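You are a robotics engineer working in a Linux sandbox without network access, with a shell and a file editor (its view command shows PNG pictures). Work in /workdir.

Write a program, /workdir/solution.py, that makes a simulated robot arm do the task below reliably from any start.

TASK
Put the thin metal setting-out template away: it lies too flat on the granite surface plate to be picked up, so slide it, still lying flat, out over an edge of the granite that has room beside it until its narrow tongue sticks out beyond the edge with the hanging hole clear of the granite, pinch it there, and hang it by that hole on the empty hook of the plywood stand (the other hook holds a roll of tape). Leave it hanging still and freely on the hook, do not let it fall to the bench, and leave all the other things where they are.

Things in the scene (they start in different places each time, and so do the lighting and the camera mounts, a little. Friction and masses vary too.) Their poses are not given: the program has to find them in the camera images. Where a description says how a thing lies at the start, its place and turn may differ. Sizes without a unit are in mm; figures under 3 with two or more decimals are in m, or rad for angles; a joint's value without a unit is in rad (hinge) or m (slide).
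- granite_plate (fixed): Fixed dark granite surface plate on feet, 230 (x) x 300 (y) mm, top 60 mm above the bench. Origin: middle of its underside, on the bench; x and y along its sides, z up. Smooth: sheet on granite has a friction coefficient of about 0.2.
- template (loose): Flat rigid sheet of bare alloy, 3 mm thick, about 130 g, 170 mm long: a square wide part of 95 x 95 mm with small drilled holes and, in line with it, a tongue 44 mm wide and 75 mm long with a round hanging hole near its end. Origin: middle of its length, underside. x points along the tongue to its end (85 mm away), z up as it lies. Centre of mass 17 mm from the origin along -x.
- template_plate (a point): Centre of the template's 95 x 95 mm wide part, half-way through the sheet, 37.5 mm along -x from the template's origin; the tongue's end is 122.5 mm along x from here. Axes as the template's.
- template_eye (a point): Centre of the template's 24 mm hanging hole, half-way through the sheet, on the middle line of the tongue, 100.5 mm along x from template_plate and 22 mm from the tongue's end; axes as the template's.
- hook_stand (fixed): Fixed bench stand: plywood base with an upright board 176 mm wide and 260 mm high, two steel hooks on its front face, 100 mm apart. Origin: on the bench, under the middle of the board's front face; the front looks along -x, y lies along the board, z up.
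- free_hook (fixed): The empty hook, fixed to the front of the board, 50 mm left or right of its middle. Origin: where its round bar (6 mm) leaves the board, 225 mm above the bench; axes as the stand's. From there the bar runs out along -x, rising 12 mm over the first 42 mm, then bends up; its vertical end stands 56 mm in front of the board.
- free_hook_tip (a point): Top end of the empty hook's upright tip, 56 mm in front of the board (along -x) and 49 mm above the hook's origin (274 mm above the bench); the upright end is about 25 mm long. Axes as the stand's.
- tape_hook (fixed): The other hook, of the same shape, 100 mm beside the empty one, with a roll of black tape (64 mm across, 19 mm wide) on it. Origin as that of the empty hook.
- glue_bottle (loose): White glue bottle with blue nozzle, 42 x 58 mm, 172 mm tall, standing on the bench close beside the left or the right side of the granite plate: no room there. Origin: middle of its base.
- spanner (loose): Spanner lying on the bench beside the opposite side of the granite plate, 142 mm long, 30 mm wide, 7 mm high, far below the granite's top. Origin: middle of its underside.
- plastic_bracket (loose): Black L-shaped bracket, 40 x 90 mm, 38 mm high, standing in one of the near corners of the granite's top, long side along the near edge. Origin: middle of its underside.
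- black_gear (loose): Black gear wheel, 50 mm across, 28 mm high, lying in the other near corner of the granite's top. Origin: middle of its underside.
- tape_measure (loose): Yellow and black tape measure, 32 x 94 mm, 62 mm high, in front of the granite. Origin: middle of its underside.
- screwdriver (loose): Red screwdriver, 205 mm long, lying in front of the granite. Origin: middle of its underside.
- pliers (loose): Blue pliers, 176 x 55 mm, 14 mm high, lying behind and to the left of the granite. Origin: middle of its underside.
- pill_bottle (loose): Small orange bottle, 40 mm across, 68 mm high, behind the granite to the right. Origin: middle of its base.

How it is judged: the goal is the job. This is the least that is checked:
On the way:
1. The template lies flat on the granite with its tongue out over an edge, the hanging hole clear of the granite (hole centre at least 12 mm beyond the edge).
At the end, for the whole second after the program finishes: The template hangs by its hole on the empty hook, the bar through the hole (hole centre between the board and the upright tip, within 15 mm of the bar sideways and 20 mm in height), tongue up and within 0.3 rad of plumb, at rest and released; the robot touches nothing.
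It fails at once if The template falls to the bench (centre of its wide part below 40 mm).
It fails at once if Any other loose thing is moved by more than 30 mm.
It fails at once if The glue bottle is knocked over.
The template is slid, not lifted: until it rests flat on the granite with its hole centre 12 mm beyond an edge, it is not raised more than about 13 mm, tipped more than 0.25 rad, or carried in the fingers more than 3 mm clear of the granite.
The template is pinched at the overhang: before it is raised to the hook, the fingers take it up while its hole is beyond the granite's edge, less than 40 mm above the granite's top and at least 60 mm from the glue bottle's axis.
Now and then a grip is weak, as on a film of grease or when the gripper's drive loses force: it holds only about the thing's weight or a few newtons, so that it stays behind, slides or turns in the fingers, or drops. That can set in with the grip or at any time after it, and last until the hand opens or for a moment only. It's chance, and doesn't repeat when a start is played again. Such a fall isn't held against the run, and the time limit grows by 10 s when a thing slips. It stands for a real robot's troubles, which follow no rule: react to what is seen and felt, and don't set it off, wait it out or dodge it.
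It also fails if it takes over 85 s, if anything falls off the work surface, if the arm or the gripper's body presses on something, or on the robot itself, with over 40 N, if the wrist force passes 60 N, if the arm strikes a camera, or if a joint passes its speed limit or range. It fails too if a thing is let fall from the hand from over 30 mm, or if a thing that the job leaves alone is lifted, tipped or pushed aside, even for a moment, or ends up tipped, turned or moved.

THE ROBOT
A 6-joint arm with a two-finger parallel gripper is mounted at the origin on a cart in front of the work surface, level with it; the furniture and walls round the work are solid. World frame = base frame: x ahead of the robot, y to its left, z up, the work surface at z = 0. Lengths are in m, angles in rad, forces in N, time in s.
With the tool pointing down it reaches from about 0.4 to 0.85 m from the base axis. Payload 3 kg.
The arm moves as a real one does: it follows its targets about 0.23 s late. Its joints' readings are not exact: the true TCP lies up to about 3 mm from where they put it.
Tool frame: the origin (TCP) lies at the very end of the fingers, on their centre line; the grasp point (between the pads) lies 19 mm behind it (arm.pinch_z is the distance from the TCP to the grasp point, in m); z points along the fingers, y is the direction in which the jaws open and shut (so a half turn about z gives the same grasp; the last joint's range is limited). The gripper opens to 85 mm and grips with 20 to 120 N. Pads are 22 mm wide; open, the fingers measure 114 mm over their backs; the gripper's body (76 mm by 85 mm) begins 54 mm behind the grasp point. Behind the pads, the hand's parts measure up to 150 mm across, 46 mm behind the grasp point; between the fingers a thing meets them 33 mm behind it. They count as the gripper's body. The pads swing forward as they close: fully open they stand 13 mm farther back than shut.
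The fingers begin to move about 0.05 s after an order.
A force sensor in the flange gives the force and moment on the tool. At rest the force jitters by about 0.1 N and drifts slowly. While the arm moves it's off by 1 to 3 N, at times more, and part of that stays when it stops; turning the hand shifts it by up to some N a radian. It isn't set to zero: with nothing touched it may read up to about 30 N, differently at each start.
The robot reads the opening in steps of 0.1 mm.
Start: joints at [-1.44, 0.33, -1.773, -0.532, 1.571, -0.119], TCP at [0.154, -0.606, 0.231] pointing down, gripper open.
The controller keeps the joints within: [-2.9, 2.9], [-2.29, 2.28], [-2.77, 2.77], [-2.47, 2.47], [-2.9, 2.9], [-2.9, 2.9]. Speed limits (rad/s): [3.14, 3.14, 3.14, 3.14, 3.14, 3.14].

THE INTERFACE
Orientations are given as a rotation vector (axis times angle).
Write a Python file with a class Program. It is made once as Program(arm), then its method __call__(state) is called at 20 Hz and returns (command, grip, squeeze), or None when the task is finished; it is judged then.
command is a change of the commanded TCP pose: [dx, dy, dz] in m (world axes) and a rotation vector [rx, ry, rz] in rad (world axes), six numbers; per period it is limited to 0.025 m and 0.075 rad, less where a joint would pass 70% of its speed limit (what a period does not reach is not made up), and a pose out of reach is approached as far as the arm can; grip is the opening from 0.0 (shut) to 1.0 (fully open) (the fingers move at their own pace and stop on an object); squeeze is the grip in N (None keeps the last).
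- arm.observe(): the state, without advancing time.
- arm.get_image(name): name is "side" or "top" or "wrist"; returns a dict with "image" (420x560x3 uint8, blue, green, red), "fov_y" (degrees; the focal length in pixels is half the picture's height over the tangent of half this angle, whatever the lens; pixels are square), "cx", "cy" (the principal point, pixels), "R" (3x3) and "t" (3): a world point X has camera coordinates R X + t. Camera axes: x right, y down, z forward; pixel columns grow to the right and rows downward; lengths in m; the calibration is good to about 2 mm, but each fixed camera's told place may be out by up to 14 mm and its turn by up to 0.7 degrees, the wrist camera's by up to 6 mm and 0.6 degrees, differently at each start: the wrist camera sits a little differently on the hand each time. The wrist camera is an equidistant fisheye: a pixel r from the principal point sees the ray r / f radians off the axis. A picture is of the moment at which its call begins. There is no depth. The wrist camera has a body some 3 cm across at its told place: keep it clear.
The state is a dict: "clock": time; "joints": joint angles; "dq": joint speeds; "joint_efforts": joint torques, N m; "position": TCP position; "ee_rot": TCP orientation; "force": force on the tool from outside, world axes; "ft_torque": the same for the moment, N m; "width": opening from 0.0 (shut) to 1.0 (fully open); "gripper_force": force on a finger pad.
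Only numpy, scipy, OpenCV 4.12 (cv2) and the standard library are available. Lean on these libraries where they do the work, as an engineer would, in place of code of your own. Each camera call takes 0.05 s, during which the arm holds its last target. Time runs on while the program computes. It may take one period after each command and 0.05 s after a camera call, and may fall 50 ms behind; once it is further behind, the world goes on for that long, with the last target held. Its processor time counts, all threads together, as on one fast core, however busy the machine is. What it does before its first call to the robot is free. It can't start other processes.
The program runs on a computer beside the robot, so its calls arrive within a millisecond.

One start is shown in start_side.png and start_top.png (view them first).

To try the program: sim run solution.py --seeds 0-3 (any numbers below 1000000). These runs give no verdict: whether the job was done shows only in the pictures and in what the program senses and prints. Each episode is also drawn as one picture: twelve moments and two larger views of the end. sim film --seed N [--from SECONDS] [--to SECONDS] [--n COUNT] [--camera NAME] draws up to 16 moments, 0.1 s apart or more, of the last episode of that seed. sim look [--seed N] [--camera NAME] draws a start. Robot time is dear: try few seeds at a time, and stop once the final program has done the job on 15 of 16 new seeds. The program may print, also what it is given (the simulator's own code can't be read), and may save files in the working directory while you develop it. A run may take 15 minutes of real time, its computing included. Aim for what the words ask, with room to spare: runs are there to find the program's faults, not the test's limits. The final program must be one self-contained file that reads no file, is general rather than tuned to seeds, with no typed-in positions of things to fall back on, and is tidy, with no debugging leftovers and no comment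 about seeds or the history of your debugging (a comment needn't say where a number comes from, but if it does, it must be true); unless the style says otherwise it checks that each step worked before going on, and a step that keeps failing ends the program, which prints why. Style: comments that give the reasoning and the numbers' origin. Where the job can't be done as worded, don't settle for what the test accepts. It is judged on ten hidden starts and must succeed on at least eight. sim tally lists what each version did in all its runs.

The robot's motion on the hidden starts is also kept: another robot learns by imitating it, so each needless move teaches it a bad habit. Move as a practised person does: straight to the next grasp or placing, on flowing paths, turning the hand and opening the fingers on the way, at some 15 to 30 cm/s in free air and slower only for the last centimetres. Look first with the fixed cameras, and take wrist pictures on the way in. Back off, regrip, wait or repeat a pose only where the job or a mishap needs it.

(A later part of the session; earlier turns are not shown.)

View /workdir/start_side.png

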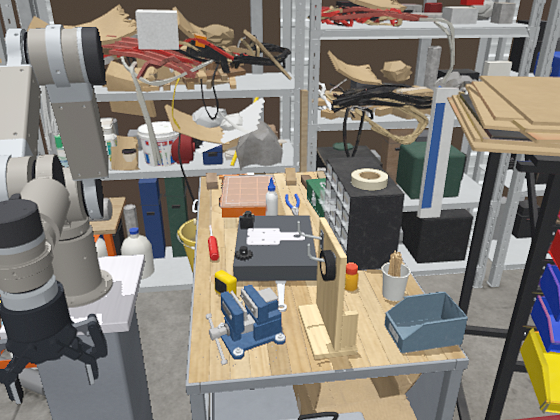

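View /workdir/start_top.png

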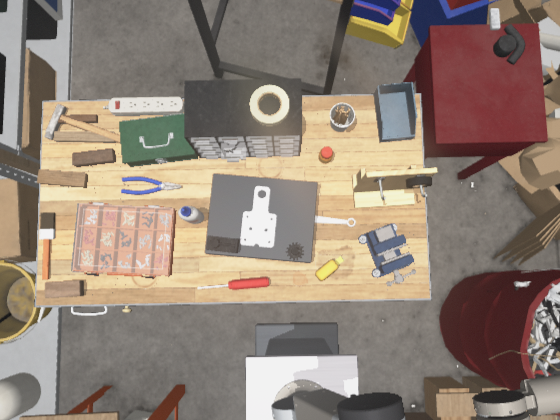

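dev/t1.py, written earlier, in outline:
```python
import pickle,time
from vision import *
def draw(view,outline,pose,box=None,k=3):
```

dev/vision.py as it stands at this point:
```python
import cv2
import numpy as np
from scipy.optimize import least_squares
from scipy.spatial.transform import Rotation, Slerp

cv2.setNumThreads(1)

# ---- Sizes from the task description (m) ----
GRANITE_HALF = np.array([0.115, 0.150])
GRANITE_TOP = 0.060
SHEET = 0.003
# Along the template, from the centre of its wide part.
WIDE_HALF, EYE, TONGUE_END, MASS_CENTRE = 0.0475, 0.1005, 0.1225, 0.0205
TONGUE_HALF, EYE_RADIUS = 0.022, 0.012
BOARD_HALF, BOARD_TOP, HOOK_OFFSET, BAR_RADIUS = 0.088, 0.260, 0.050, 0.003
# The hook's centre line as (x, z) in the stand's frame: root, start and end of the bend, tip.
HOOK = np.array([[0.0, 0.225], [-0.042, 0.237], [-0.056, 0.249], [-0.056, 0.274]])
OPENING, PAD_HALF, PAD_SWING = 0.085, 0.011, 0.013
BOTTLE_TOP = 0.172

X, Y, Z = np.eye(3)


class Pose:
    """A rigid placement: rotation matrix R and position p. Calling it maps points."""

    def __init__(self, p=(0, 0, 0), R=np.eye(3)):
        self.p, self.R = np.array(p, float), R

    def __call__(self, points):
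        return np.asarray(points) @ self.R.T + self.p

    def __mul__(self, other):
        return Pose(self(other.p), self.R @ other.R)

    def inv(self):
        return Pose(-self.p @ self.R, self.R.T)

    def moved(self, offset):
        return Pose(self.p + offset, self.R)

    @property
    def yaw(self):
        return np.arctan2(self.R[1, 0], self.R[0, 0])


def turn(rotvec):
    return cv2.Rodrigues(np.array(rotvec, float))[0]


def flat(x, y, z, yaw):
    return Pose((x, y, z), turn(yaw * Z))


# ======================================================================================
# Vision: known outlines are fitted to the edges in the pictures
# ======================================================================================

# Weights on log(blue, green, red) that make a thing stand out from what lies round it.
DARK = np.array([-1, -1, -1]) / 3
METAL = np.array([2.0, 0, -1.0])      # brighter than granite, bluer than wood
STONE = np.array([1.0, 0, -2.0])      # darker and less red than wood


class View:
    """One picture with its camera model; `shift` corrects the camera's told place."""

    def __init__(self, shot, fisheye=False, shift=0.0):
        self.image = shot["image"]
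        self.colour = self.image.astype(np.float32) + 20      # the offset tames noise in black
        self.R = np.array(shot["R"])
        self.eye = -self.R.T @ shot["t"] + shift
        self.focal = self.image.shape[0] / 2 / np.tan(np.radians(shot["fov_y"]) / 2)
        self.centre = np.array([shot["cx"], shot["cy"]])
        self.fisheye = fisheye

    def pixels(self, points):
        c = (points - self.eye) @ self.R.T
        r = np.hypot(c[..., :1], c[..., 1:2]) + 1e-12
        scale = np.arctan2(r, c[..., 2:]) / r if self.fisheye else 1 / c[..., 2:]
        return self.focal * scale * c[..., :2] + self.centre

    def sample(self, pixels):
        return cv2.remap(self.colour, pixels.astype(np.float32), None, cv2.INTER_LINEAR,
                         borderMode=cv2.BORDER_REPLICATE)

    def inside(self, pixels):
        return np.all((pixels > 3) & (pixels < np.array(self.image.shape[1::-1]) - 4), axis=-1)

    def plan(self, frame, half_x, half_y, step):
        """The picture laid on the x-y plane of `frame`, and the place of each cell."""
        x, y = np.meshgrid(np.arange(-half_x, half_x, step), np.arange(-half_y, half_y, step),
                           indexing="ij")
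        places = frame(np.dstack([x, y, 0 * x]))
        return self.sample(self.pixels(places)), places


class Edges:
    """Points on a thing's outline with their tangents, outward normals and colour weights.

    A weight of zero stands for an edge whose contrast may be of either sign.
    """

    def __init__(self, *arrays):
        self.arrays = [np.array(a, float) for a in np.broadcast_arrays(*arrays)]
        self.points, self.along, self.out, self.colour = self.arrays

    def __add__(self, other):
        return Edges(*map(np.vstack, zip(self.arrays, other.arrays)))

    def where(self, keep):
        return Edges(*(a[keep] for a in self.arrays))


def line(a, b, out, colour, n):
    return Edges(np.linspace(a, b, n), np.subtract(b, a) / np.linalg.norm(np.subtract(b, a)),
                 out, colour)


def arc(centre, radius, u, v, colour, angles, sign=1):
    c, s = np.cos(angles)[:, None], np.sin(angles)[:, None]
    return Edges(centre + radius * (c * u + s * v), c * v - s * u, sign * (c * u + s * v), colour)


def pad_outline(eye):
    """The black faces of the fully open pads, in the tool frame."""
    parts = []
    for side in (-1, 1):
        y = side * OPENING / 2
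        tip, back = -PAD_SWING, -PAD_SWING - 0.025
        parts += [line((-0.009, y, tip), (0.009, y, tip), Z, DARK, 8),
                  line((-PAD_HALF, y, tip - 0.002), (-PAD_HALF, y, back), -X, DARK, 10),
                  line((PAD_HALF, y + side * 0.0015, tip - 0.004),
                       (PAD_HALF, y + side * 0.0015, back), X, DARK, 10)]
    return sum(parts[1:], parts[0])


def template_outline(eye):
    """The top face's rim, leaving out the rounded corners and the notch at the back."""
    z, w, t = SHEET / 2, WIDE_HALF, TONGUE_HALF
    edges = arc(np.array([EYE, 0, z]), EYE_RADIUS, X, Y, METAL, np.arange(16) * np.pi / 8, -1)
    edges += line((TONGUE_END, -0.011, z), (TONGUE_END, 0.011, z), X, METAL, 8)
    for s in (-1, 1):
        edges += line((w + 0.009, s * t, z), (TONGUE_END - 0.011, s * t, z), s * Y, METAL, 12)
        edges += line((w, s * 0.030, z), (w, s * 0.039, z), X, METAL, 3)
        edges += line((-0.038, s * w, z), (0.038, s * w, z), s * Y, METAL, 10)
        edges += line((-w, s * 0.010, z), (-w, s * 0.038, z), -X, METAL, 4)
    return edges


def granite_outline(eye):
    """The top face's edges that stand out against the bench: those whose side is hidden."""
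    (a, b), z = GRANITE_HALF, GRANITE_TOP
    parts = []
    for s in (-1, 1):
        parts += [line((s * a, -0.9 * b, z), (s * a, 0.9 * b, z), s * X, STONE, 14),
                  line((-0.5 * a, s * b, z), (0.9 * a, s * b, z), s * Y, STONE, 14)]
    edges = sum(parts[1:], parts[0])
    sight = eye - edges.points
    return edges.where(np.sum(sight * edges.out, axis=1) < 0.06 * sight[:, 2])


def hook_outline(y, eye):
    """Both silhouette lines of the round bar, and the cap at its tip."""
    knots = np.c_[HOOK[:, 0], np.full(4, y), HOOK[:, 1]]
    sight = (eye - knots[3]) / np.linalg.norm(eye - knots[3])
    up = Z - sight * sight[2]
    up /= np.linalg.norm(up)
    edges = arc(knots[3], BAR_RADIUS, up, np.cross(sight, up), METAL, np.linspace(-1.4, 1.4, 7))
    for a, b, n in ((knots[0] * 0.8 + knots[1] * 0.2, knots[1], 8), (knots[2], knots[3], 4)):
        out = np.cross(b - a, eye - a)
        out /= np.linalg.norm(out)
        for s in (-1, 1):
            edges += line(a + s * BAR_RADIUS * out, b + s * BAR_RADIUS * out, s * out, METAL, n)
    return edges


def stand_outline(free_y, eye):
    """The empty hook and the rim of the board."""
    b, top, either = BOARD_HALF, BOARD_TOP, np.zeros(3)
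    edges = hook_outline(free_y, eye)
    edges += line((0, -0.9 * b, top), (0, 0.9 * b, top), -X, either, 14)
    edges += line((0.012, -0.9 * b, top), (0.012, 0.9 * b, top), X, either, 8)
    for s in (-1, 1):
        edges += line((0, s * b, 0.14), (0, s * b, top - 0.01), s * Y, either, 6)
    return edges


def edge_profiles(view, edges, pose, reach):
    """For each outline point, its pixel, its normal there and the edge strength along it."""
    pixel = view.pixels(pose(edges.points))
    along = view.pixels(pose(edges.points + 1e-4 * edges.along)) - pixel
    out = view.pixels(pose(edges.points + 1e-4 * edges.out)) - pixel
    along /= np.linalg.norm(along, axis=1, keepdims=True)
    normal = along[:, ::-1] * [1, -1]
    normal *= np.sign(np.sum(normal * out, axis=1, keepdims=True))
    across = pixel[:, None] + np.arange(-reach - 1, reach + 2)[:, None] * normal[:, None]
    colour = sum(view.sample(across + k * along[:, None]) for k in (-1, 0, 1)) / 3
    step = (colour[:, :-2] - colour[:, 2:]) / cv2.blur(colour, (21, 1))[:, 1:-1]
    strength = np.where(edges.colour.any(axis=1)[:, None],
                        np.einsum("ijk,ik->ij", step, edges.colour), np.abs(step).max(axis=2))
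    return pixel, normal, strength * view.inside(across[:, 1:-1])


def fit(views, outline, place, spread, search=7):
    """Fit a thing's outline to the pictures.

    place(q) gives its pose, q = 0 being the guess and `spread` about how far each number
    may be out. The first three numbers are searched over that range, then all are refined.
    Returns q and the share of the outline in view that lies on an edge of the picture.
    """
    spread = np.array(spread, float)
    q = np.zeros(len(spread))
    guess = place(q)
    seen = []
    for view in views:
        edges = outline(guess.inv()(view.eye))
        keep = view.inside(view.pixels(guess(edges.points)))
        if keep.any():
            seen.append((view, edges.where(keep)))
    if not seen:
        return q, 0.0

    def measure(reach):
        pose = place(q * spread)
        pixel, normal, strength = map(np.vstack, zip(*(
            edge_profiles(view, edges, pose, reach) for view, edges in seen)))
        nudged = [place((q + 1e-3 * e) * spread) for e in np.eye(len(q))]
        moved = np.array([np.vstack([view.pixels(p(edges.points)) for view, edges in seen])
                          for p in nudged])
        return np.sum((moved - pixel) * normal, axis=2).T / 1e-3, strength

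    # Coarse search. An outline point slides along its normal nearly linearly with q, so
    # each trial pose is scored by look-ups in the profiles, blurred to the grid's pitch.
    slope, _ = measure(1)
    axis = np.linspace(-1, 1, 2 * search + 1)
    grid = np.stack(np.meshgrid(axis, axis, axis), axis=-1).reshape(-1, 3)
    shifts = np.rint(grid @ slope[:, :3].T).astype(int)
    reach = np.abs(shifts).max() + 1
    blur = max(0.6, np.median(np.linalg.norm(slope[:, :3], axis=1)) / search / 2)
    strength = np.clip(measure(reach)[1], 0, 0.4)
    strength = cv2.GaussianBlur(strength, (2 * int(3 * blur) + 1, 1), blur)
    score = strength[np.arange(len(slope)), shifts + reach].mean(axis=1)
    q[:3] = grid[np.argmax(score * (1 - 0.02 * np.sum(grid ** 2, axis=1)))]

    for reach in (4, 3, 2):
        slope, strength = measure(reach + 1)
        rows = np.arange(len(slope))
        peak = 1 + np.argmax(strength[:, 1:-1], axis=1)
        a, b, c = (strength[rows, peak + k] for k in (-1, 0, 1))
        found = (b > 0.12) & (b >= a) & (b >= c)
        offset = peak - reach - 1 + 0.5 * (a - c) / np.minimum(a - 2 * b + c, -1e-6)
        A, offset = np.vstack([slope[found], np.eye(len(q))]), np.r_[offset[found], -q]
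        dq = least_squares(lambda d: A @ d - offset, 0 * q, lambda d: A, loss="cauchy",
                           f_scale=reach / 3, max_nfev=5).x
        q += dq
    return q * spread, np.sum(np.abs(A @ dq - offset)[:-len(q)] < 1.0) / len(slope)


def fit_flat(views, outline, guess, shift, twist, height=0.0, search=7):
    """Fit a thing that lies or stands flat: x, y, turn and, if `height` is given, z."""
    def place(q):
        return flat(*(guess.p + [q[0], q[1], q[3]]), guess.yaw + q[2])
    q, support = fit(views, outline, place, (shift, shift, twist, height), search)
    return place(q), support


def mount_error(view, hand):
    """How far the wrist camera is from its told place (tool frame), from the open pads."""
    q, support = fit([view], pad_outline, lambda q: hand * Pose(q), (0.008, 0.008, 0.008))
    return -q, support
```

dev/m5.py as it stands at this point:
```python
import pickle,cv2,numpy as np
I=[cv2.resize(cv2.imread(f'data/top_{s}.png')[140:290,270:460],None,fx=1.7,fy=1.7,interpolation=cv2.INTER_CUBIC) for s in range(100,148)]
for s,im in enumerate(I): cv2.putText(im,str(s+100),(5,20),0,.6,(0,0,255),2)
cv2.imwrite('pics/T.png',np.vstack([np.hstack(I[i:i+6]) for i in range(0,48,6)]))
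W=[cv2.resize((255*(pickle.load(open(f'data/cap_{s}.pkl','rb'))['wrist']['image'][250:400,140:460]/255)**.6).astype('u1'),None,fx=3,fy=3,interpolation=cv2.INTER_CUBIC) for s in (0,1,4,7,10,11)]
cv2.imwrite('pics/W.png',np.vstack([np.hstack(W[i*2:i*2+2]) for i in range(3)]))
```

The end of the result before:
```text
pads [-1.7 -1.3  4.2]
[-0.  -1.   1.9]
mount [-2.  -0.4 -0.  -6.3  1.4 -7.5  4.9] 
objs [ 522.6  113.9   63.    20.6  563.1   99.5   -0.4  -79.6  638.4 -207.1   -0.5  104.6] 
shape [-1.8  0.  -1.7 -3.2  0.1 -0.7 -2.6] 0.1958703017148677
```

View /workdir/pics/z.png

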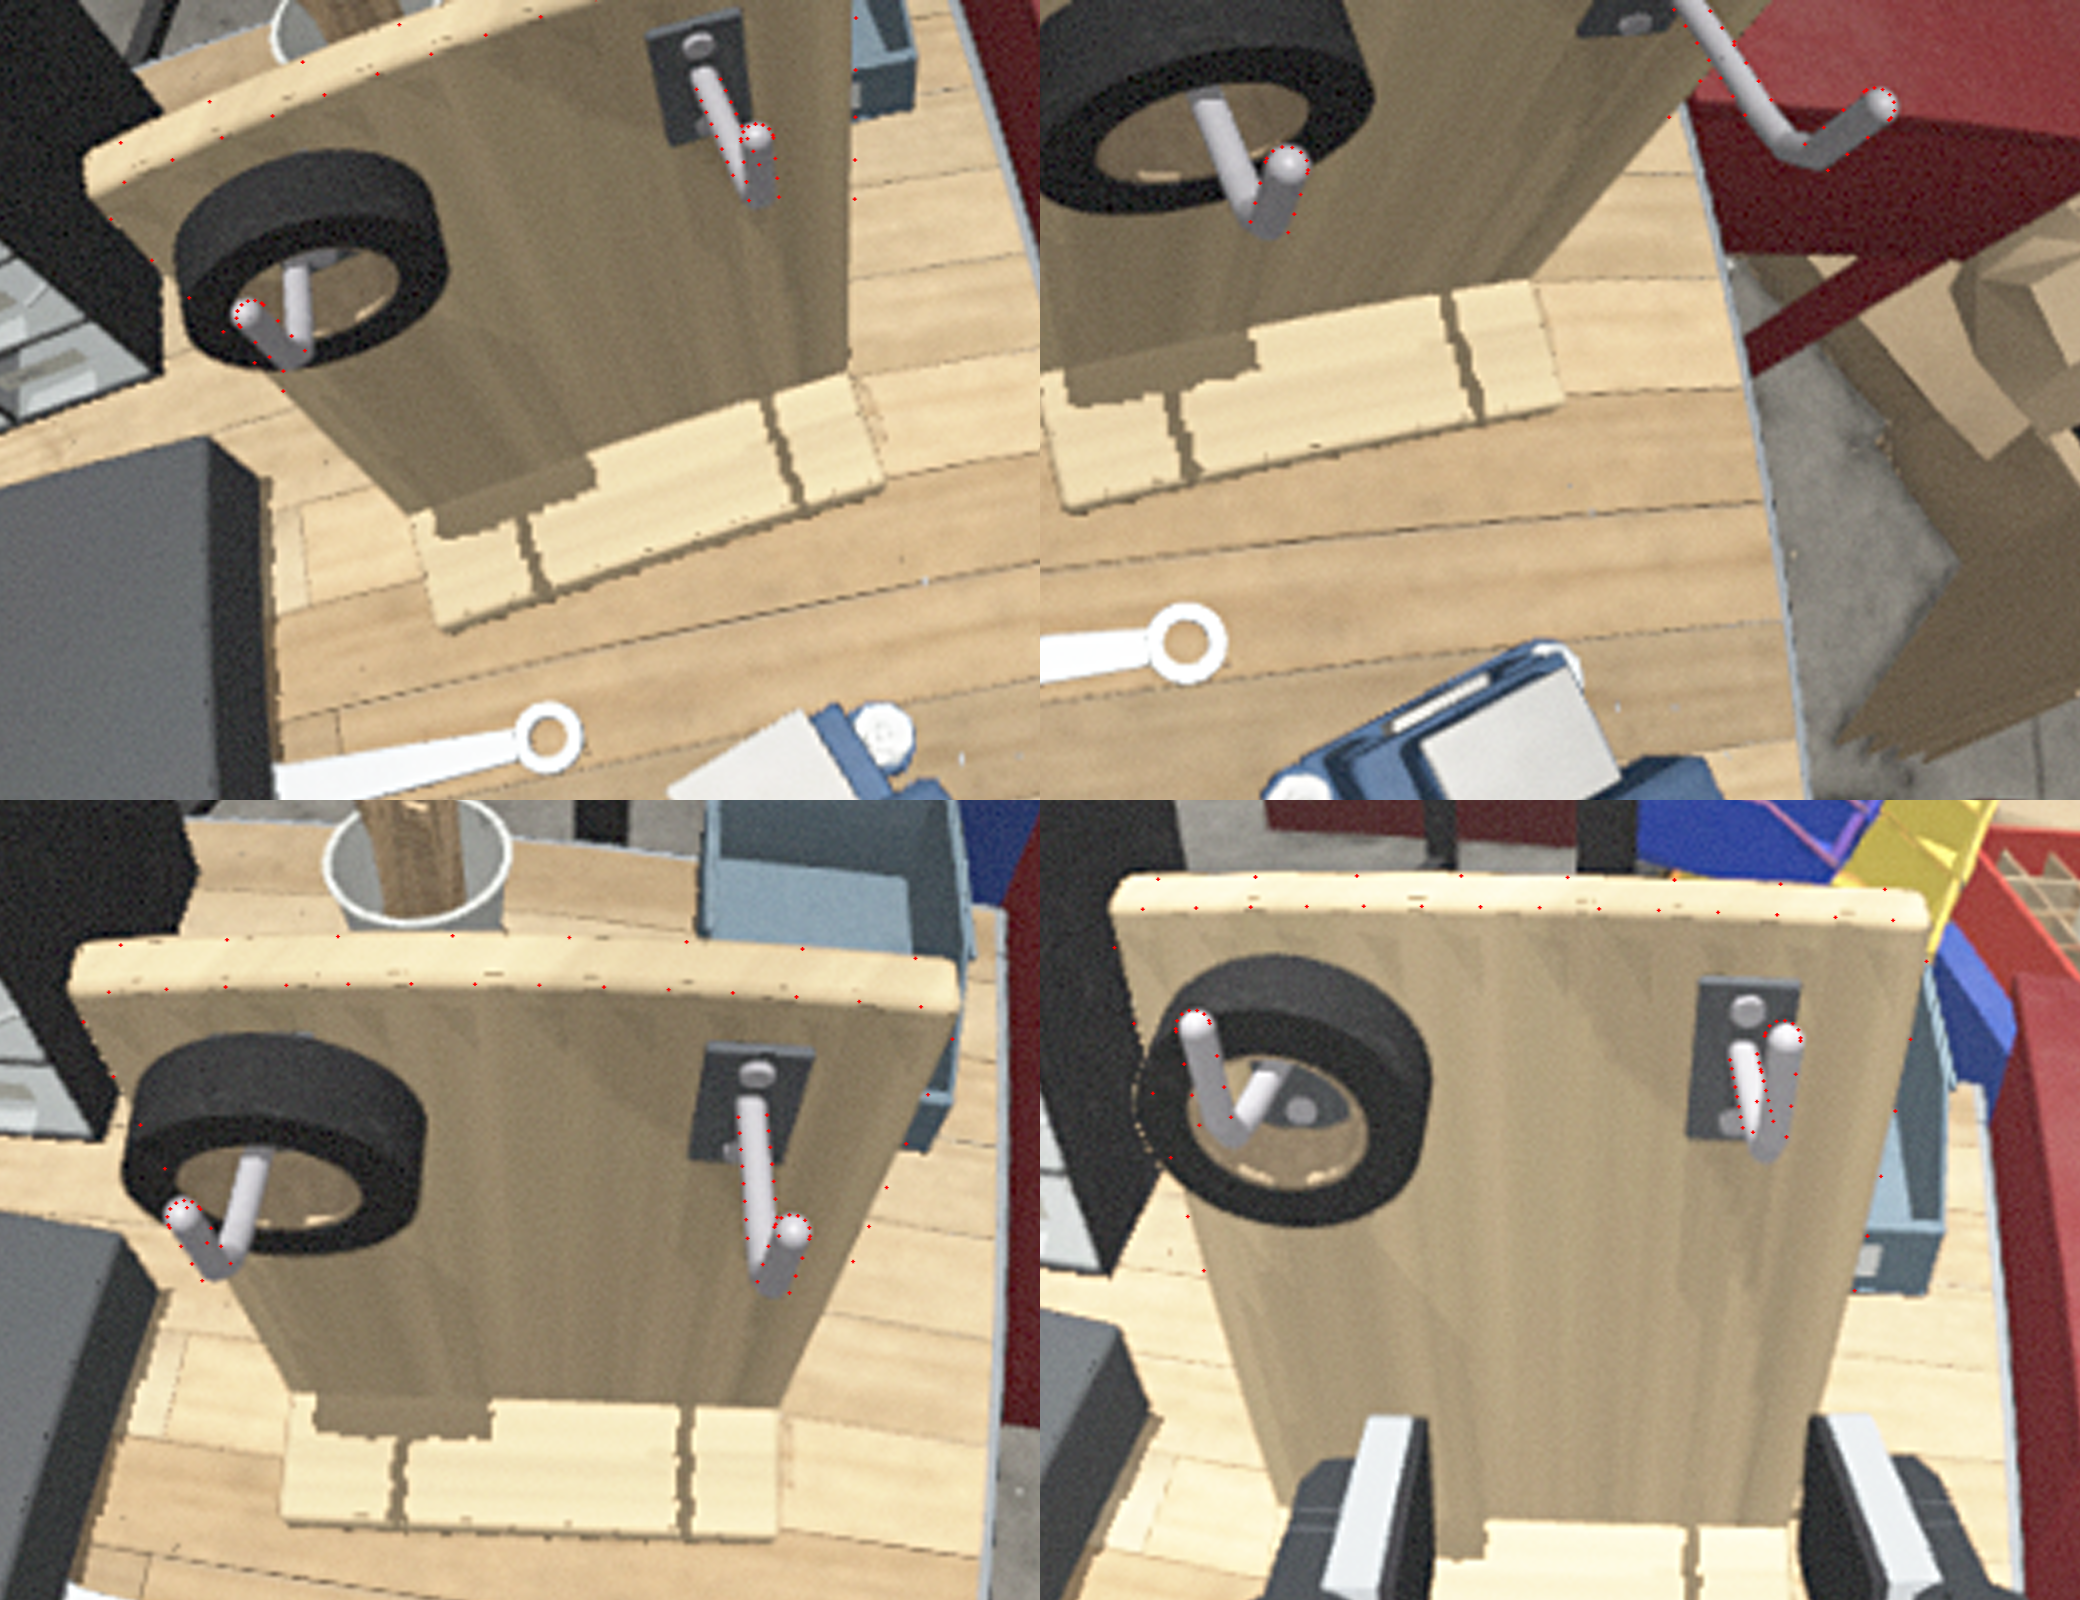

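```bash
cd /workdir; python3 - <<'E'
s=open('dev/vision.py').read()
s=s.replace('''# The hook's centre line as (x, z) in the stand's frame: root, start and end of the bend, tip.
HOOK = np.array([[0.0, 0.225], [-0.042, 0.237], [-0.056, 0.249], [-0.056, 0.274]])''','''# The hook's centre line as (x, z) in the stand's frame: root, start and end of the bend, and
# the centre of the round cap, a bar's radius below the tip.
HOOK = np.array([[0.0, 0.225], [-0.042, 0.237], [-0.056, 0.249], [-0.056, 0.271]])
TAPE_RADIUS, TAPE_WIDTH = 0.032, 0.019''')
a=s.index('def stand_outline'); b=s.index('def edge_profiles')
s=s[:a]+'''def stand_outline(free_y, eye):
    """The empty hook, the upright of the other, and the top of the board."""
    b, top, either = BOARD_HALF, BOARD_TOP - 0.002, np.zeros(3)     # its corners are eased
    other = hook_outline(-free_y, eye)
    edges = hook_outline(free_y, eye) + other.where(other.points[:, 0] < -0.03)
    edges += line((0, -0.9 * b, top), (0, 0.9 * b, top), -X, either, 14)
    edges += line((0.012, -0.9 * b, top), (0.012, 0.9 * b, top), X, either, 8)
    for s in (-1, 1):
        edges += line((0, s * b, top - 0.04), (0, s * b, top - 0.005), s * Y, either, 4)
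    return edges


'''+s[b:]
s+='''

# ---- First look, from the top camera ----

# The part of the bench the arm can work on: 0.4 to 0.85 m ahead, and a margin.
WORKSPACE = (0.625, 0.0), 0.325, 0.55


def workspace_plan(view, z, step):
    (x, y), half_x, half_y = WORKSPACE
    return view.plan(Pose((x, y, z)), half_x, half_y, step)


def woodiness(plan):
    """1 for the bench's and the stand's yellow-brown, 0 for grey or blue, in sun or shade."""
    return np.clip(np.log(plan[..., 2] / plan[..., 0]) / 0.2, 0, 1)


def box_mean(values, size_x, size_y, step):
    return cv2.blur(values, (int(size_y / step) | 1, int(size_x / step) | 1))


def find_granite(top):
    """The grey rectangle of the right size with wood all round it."""
    step = 0.005
    plan, places = workspace_plan(top, GRANITE_TOP, step)
    wood = woodiness(plan)
    size = 2 * GRANITE_HALF
    score = box_mean(wood, *(size + 0.06), step) - 2 * box_mean(wood, *size, step)
    granite = Pose(places.reshape(-1, 3)[np.argmax(score)] * [1, 1, 0])
    for shift, twist in ((0.03, 0.3), (0.008, 0.06)):
        granite, support = fit_flat([top], granite_outline, granite, shift, twist)
    return granite if support > 0.6 else None


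def find_template(top, frame, half_x, half_y):
    """The template lying flat in the given rectangle, by matching its shape at every turn."""
    step, radius = 0.004, 35
    plan, places = top.plan(frame, half_x + radius * step, half_y + radius * step, step)
    metal = (np.log(plan) @ METAL).astype(np.float32)
    u, v = (np.indices((2 * radius + 1,) * 2) - radius) * step
    best = []
    for yaw in np.arange(0, 2 * np.pi, 0.2):
        x, y = u * np.cos(yaw) + v * np.sin(yaw), np.abs(v * np.cos(yaw) - u * np.sin(yaw))
        outside = np.minimum(np.maximum(np.abs(x), y) - WIDE_HALF,
                             np.maximum(np.maximum(-x, x - TONGUE_END), y - TONGUE_HALF))
        inner, rim = (outside < 0) & (outside > -0.016), (outside > 0) & (outside < 0.012)
        kernel = (inner / inner.sum() - rim / rim.sum()).astype(np.float32)
        _, score, _, (j, i) = cv2.minMaxLoc(cv2.matchTemplate(metal, kernel, cv2.TM_CCORR))
        best.append((score, *places[i + radius, j + radius], frame.yaw + yaw))
    template, support = fit_flat([top], template_outline, flat(*max(best)[1:]), 0.01, 0.2)
    return template if support > 0.6 else None


def find_bottle(top, granite):
    """The glue bottle's axis: a blue nozzle on a pale body, close beside the granite."""
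    step = 0.003
    nozzle_plane = granite * Pose((BOTTLE_TOP - 0.025) * Z)
    plan, places = top.plan(nozzle_plane, GRANITE_HALF[0], GRANITE_HALF[1] + 0.10, step)
    blue = np.clip(np.log(plan[..., 0] / plan[..., 2]), 0, 0.5)
    pale = (1 - woodiness(plan)) * (blue < 0.15) * (plan[..., 1] > np.median(plan[..., 1]))
    score = box_mean(blue, 0.018, 0.018, step) * box_mean(pale, 0.05, 0.05, step)
    score[np.abs(granite.inv()(places)[..., 1]) < GRANITE_HALF[1] + 0.015] = 0
    near = np.linalg.norm(places - places.reshape(-1, 3)[np.argmax(score)], axis=2) < 0.018
    if score.max() < 0.02:
        return None
    return np.average(places[near], axis=0, weights=blue[near] ** 2) * [1, 1, 0]


def find_stand(top):
    """The stand and its empty hook's y: try each black spot on wood as the roll of tape."""
    step = 0.004
    plan, places = workspace_plan(top, HOOK[0, 1], step)
    light, wood = np.log(plan[..., 1]), woodiness(plan)
    spot = (TAPE_WIDTH, 1.6 * TAPE_RADIUS, step)
    around = (TAPE_WIDTH + 0.04, 2 * TAPE_RADIUS + 0.03, step)
    score = (np.maximum(box_mean(light, *around) - box_mean(light, *spot), 0)
             * (box_mean(wood, *around) - box_mean(wood, *spot)))
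    trials = []
    for _ in range(3):
        tape = places.reshape(-1, 3)[np.argmax(score)]
        score[np.linalg.norm(places - tape, axis=2) < 0.05] = 0
        for free_y in (-HOOK_OFFSET, HOOK_OFFSET):
            stand = Pose(tape * [1, 1, 0] + [TAPE_WIDTH * 0.8, free_y, 0])
            for shift, twist in ((0.016, 0.3), (0.006, 0.08)):
                stand, support = fit_flat([top], lambda eye: stand_outline(free_y, eye), stand,
                                          shift, twist)
            trials.append((support, stand, free_y))
    support, stand, free_y = max(trials, key=lambda trial: trial[0])
    DBG[:]=sorted(round(t[0],2) for t in trials)[::-1]
    return (stand, free_y) if support > 0.5 else (None, None)
DBG=[]
'''
open('dev/vision.py','w').write(s)
E
cat > dev/t2.py <<'E'
import pickle,time
from t1 import *
import vision
caps=[pickle.load(open(f'data/cap_{s}.pkl','rb'))['top'] for s in range(12)]
Rm=Rotation.from_matrix([c['R'] for c in caps]).mean().as_matrix(); em=np.mean([-c['R'].T@c['t'] for c in caps],0)
shots=[(s,caps[s]) for s in range(12)]+[(s,dict(caps[0],R=Rm,t=-Rm@em,image=cv2.imread(f'data/top_{s}.png'))) for s in range(100,148)]
I=[];out=[]
for s,c in shots:
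    v=View(c); t0=time.time(); G=find_granite(v); 
    if G is None: print(s,'no granite'); continue
    T=find_template(v,G*Pose(Z*.0615),*GRANITE_HALF); B=find_bottle(v,G); S,fy=find_stand(v); t0=time.time()-t0
    if T is None or B is None or S is None: print(s,'MISS',T,B,S,vision.DBG); continue
    Gi=G.inv()
    print(s,'G',G.p[:2]*1000,'%.2f'%G.yaw,'T',Gi(T.p)[:2]*1000,'%.2f'%(Gi*T).yaw,'B',Gi(B)[:2]*1000,'S',S.p[:2]*1000,'%.2f'%S.yaw,fy,vision.DBG[:3],'%.2f'%t0)
    out.append((s,G.p,G.yaw,T.p,T.yaw,B,S.p,S.yaw,fy))
    im=cv2.resize(v.image,None,fx=2,fy=2,interpolation=cv2.INTER_CUBIC)
    for o,p in((granite_outline,G),(template_outline,T),(lambda e:stand_outline(fy,e),S)):
        for u in v.pixels(p(o(p.inv()(v.eye)).points)): cv2.circle(im,tuple(np.rint(u*2+.5).astype(int)),1,(0,0,255),-1)
    cv2.circle(im,tuple(np.rint(v.pixels(B+Z*.15)*2+.5).astype(int)),3,(0,255,0),-1); im=im[290:540,330:910]; cv2.putText(im,str(s),(5,20),0,.6,(0,0,255),2)
    I.append(cv2.resize(im,None,fx=.68,fy=.68,interpolation=cv2.INTER_AREA))
while len(I)%5: I.append(I[0]*0)
cv2.imwrite('pics/T.png',np.vstack([np.hstack(I[i:i+5]) for i in range(0,len(I),5)]))
pickle.dump(out,open('data/scenes.pkl','wb'))
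E
OMP_NUM_THREADS=1 python3 dev/t2.py
```

View /workdir/pics/T.png

```text
0 G [562.8  67.8] -0.13 T [-19.   12.7] 0.34 B [  -9.5 -197.2] S [ 618.9 -257. ] 0.04 0.05 [np.float64(0.8), np.float64(0.32), np.float64(0.3)] 0.18
1 G [507.7 119.6] 0.11 T [-35.3  -0.9] -0.14 B [  2.3 193.1] S [ 667.7 -187.9] -0.08 0.05 [np.float64(0.8), np.float64(0.34), np.float64(0.28)] 0.17
2 G [537.   32.4] 0.10 T [-11.1  -6.5] 0.71 B [ 16.3 198.7] S [ 688.4 -280.4] -0.05 -0.05 [np.float64(0.82), np.float64(0.3), np.float64(0.24)] 0.15
3 G [562.3  90.4] -0.07 T [-40.1  11.5] 0.10 B [ 16.5 198.9] S [ 641.1 -215.8] 0.11 -0.05 [np.float64(0.73), np.float64(0.35), np.float64(0.28)] 0.17
4 G [524.   99.4] -0.11 T [-23.5  10.6] -0.49 B [ 21.9 193.8] S [ 615.2 -207.6] -0.04 0.05 [np.float64(0.78), np.float64(0.37), np.float64(0.32)] 0.15
5 G [528.1  62.3] 0.03 T [-24.6 -11. ] 0.21 B [  0.4 196.7] S [ 654.8 -233.4] -0.01 0.05 [np.float64(0.73), np.float64(0.38), np.float64(0.32)] 0.17
6 MISS <vision.Pose object at 0x7f6fd70eddf0> [ 0.5 -0.1  0. ] None [np.float64(0.41), np.float64(0.34), np.float64(0.26), np.float64(0.24), np.float64(0.22), np.float64(0.17)]
7 G [570.3  70.9] -0.06 T [-32.5   5.1] 0.48 B [  -9.2 -197.2] S [ 646.4 -266.1] 0.05 0.05 [np.float64(0.83), np.float64(0.37), np.float64(0.32)] 0.17
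8 G [562.8  77.6] -0.03 T [-26.7 -10. ] 0.48 B [ 21.3 200.2] S [ 680.1 -238.1] -0.04 -0.05 [np.float64(0.77), np.float64(0.32), np.float64(0.32)] 0.16
9 G [552.3  91.7] 0.06 T [-16.3   3.1] 0.63 B [ 13.3 196. ] S [ 686.1 -261.7] 0.10 0.05 [np.float64(0.82), np.float64(0.49), np.float64(0.34)] 0.17
10 G [550.8  78.4] -0.09 T [-25.5 -41.3] 0.51 B [  19.  -200.1] S [ 654.  -263.9] -0.04 0.05 [np.float64(0.79), np.float64(0.38), np.float64(0.32)] 0.18
11 G [503.9  82.1] 0.06 T [-17.   -5.1] -0.09 B [  2.2 198.2] S [ 652.8 -270. ] -0.02 0.05 [np.float64(0.85), np.float64(0.45), np.float64(0.29)] 0.16
100 G [541.1  51.1] -0.13 T [ -8.8 -15. ] 0.62 B [  26.4 -196.6] S [ 661.5 -241.7] -0.05 0.05 [np.float64(0.77), np.float64(0.39), np.float64(0.38)] 0.17
101 MISS <vision.Pose object at 0x7f6fd70ef230> [ 0.5 -0.1  0. ] None [np.float64(0.49), np.float64(0.3), np.float64(0.28), np.float64(0.24), np.float64(0.22), np.float64(0.13)]
102 G [540.4  50.4] -0.01 T [-21.9 -30.9] 0.19 B [  19.4 -194. ] S [ 678.1 -240.2] 0.06 0.05 [np.float64(0.84), np.float64(0.44), np.float64(0.35)] 0.15
103 G [549.   99.6] -0.07 T [-15.    5.6] 0.39 B [  3.5 194.4] S [ 657.9 -240.9] -0.08 -0.05 [np.float64(0.79), np.float64(0.39), np.float64(0.32)] 0.17
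104 no granite
105 G [577.7  57. ] -0.03 T [-23.2 -10.8] 0.23 B [   7.9 -196.7] S [ 694.6 -260. ] -0.03 0.05 [np.float64(0.78), np.float64(0.41), np.float64(0.37)] 0.16
106 G [543.1  52.3] -0.04 T [-12.2  -4.8] -0.46 B [  -2.4 -199. ] S [ 640.8 -256.4] 0.06 0.05 [np.float64(0.91), np.float64(0.43), np.float64(0.3)] 0.14
107 G [565.5  45.4] 0.02 T [-12.9  -0.7] 0.67 B [  6.  196.7] S [ 660.9 -268. ] -0.10 0.05 [np.float64(0.82), np.float64(0.52), np.float64(0.3)] 0.14
108 G [521.5  61.6] 0.00 T [-24.6  14. ] -0.28 B [ 22.2 199.9] S [ 658.1 -253.4] 0.01 0.05 [np.float64(0.83), np.float64(0.44), np.float64(0.29)] 0.17
109 G [531.9  83.1] -0.05 T [-9.7 46.7] -0.54 B [  -0.4 -201.6] S [ 587.3 -269.2] -0.11 -0.05 [np.float64(0.82), np.float64(0.35), np.float64(0.3)] 0.15
110 G [534.5  68.5] -0.12 T [-16.9   7.6] -0.06 B [  -5.1 -197.9] S [ 604.4 -262.4] -0.10 -0.05 [np.float64(0.84), np.float64(0.41), np.float64(0.3)] 0.17
111 G [558.5   0.5] 0.05 T [-12.1 -47.4] 0.71 B [ 10.4 203.2] S [ 674.  -303.3] -0.07 -0.05 [np.float64(0.77), np.float64(0.39), np.float64(0.3)] 0.14
112 G [534.1  26. ] 0.06 T [-21.6   2.4] 0.37 B [  6.1 196.3] S [ 671.8 -260.5] -0.07 -0.05 [np.float64(0.85), np.float64(0.32), np.float64(0.27)] 0.15
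113 G [569.4  83.2] -0.10 T [-18.8  24.7] -0.64 B [ -0.9 191.7] S [ 641.8 -203.1] -0.07 0.05 [np.float64(0.74), np.float64(0.32), np.float64(0.23)] 0.17
114 G [534.7  98.1] -0.02 T [-20.2 -30.7] 0.10 B [ 12.5 198.9] S [ 661.3 -260.2] 0.03 0.05 [np.float64(0.8), np.float64(0.34), np.float64(0.28)] 0.16
115 G [525.2  77. ] -0.00 T [-14.9  41.1] -0.70 B [ 24.8 199.3] S [ 653.9 -234.9] -0.05 0.05 [np.float64(0.79), np.float64(0.45), np.float64(0.26)] 0.14
116 G [557.   82.4] -0.03 T [-19.   19.5] -0.61 B [  9.3 199.7] S [ 656.1 -257.4] -0.14 0.05 [np.float64(0.76), np.float64(0.38), np.float64(0.33)] 0.15
117 G [576.1  50.2] -0.07 T [-30.6  -5.6] -0.17 B [ -4.1 196. ] S [ 654.6 -282.5] -0.14 -0.05 [np.float64(0.8), np.float64(0.41), np.float64(0.3)] 0.17
118 G [556.5 118.2] -0.10 T [-22.7 -48.6] 0.64 B [  19.2 -194.8] S [ 587.  -228.2] -0.10 -0.05 [np.float64(0.78), np.float64(0.4), np.float64(0.3)] 0.15
119 MISS None [0.5 0.3 0. ] <vision.Pose object at 0x7f6fd70ef050> [np.float64(0.74), np.float64(0.37), np.float64(0.32), np.float64(0.32), np.float64(0.28), np.float64(0.18)]
120 MISS None [ 0.6 -0.1  0. ] <vision.Pose object at 0x7f6fd70ed3d0> [np.float64(0.82), np.float64(0.44), np.float64(0.34), np.float64(0.26), np.float64(0.24), np.float64(0.18)]
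121 G [556.8  35.4] 0.01 T [-27.8  25.1] -0.17 B [ -3.7 195.8] S [ 664.3 -247.2] -0.11 -0.05 [np.float64(0.73), np.float64(0.35), np.float64(0.28)] 0.15
122 MISS <vision.Pose object at 0x7f6fd70eeab0> [ 0.5 -0.1  0. ] None [np.float64(0.29), np.float64(0.28), np.float64(0.24), np.float64(0.23), np.float64(0.12), np.float64(0.11)]
123 G [544.6  62.4] 0.04 T [-30.9  19.3] -0.09 B [  1.  197.8] S [ 679.7 -244.7] -0.08 -0.05 [np.float64(0.89), np.float64(0.38), np.float64(0.32)] 0.14
124 G [518.4  33.3] -0.05 T [-16.2  33.1] -0.72 B [   1.7 -196.7] S [ 654.6 -285. ] 0.10 -0.05 [np.float64(0.83), np.float64(0.37), np.float64(0.35)] 0.14
125 MISS <vision.Pose object at 0x7f6fd70ed370> [0.6 0.3 0. ] None [np.float64(0.43), np.float64(0.29), np.float64(0.27), np.float64(0.27), np.float64(0.24), np.float64(0.15)]
126 G [576.7 111.9] -0.05 T [-14.3  12.8] -0.50 B [ 11.4 198.6] S [ 675.6 -198. ] 0.04 0.05 [np.float64(0.83), np.float64(0.4), np.float64(0.28)] 0.13
127 G [578.5  70.5] 0.05 T [-15.4 -24.6] 0.51 B [ -5.1 200.4] S [ 682.6 -230.1] -0.03 -0.05 [np.float64(0.83), np.float64(0.39), np.float64(0.27)] 0.17
128 G [585.   89.2] -0.01 T [-41.5 -13. ] 0.52 B [-17.1 197.3] S [ 696.8 -196.7] -0.01 0.05 [np.float64(0.88), np.float64(0.3), np.float64(0.3)] 0.14
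129 G [511.1  48.6] 0.06 T [-36.1   9.3] -0.51 B [ 21.3 198. ] S [ 643.  -250.1] -0.03 0.05 [np.float64(0.77), np.float64(0.39), np.float64(0.24)] 0.17
130 G [568.5  75.2] -0.01 T [-22.6  -3.5] 0.02 B [   1.8 -198. ] S [ 680.3 -256.7] 0.03 0.05 [np.float64(0.82), np.float64(0.43), np.float64(0.34)] 0.15
131 G [568.7  87.2] -0.12 T [-42.7  24.9] 0.12 B [-10.7 195.1] S [ 674.4 -218. ] 0.03 0.05 [np.float64(0.8), np.float64(0.44), np.float64(0.37)] 0.17
132 G [577.5 127.4] 0.07 T [-21.8   4. ] -0.64 B [ 13.3 192.9] S [ 670.2 -257.3] 0.02 0.05 [np.float64(0.87), np.float64(0.38), np.float64(0.28)] 0.15
133 G [515.2  91.8] 0.02 T [-22.8 -36. ] 0.56 B [ -5.6 192.2] S [ 645.3 -252.9] 0.11 0.05 [np.float64(0.77), np.float64(0.38), np.float64(0.33)] 0.14
134 G [508.9  76.3] 0.06 T [-36.3   9.6] 0.24 B [  1.9 198.3] S [ 610.7 -260.2] 0.01 0.05 [np.float64(0.87), np.float64(0.4), np.float64(0.28)] 0.17
135 G [572.   68.8] -0.13 T [-23.4 -14.8] 0.57 B [  2.8 199.5] S [ 672.8 -259.9] -0.13 0.05 [np.float64(0.78), np.float64(0.5), np.float64(0.38)] 0.17
136 G [575.   79.7] -0.07 T [-17.4  15.8] -0.43 B [  21.6 -197.9] S [ 655.9 -264.4] -0.05 0.05 [np.float64(0.78), np.float64(0.39), np.float64(0.29)] 0.14
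137 G [534.   51.3] 0.03 T [-30.8   6.7] -0.23 B [ -4.7 200.7] S [ 663.1 -277.4] 0.12 -0.05 [np.float64(0.83), np.float64(0.4), np.float64(0.35)] 0.18
138 MISS <vision.Pose object at 0x7f6fd6e39c70> [ 0.5 -0.2  0. ] None [np.float64(0.28), np.float64(0.24), np.float64(0.23), np.float64(0.16), np.float64(0.16), np.float64(0.15)]
139 G [541.8 101.2] -0.14 T [-15.5  -7.8] -0.40 B [ 21.8 196. ] S [ 638.1 -280. ] 0.07 0.05 [np.float64(0.87), np.float64(0.42), np.float64(0.38)] 0.15
140 G [559.6 117.9] -0.09 T [-23.8  19.1] -0.42 B [ -9.3 197.4] S [ 644.2 -259.8] 0.04 -0.05 [np.float64(0.83), np.float64(0.33), np.float64(0.28)] 0.14
141 G [527.4  80.7] -0.09 T [-27.5  17.1] -0.31 B [ -6.3 199. ] S [ 629.8 -237.3] -0.05 -0.05 [np.float64(0.79), np.float64(0.4), np.float64(0.33)] 0.17
142 MISS <vision.Pose object at 0x7f6fd6e381d0> [0.6 0.3 0. ] None [np.float64(0.39), np.float64(0.38), np.float64(0.32), np.float64(0.28), np.float64(0.26), np.float64(0.12)]
143 G [578.   15.5] 0.03 T [-17.    1.8] 0.54 B [-113.1 -243.5] S [ 675.2 -251.7] -0.10 0.05 [np.float64(0.8), np.float64(0.51), np.float64(0.26)] 0.15
144 MISS <vision.Pose object at 0x7f6fd6e38a10> [0.5 0.3 0. ] None [np.float64(0.34), np.float64(0.34), np.float64(0.29), np.float64(0.27), np.float64(0.26), np.float64(0.21)]
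145 G [572.5  99. ] -0.11 T [-15.7  -4.1] 0.41 B [  12. -200.] S [ 646.9 -222.8] -0.06 0.05 [np.float64(0.73), np.float64(0.35), np.float64(0.35)] 0.15
146 G [560.8  92.5] -0.03 T [-16.8 -35.1] 0.34 B [   3.6 -201.5] S [ 648.8 -261.8] 0.13 0.05 [np.float64(0.76), np.float64(0.32), np.float64(0.26)] 0.15
147 G [551.7 126.2] 0.02 T [-20.4 -25.4] 0.29 B [   0.4 -202.8] S [ 583.7 -242.4] 0.08 -0.05 [np.float64(0.74), np.float64(0.32), np.float64(0.29)] 0.17
```

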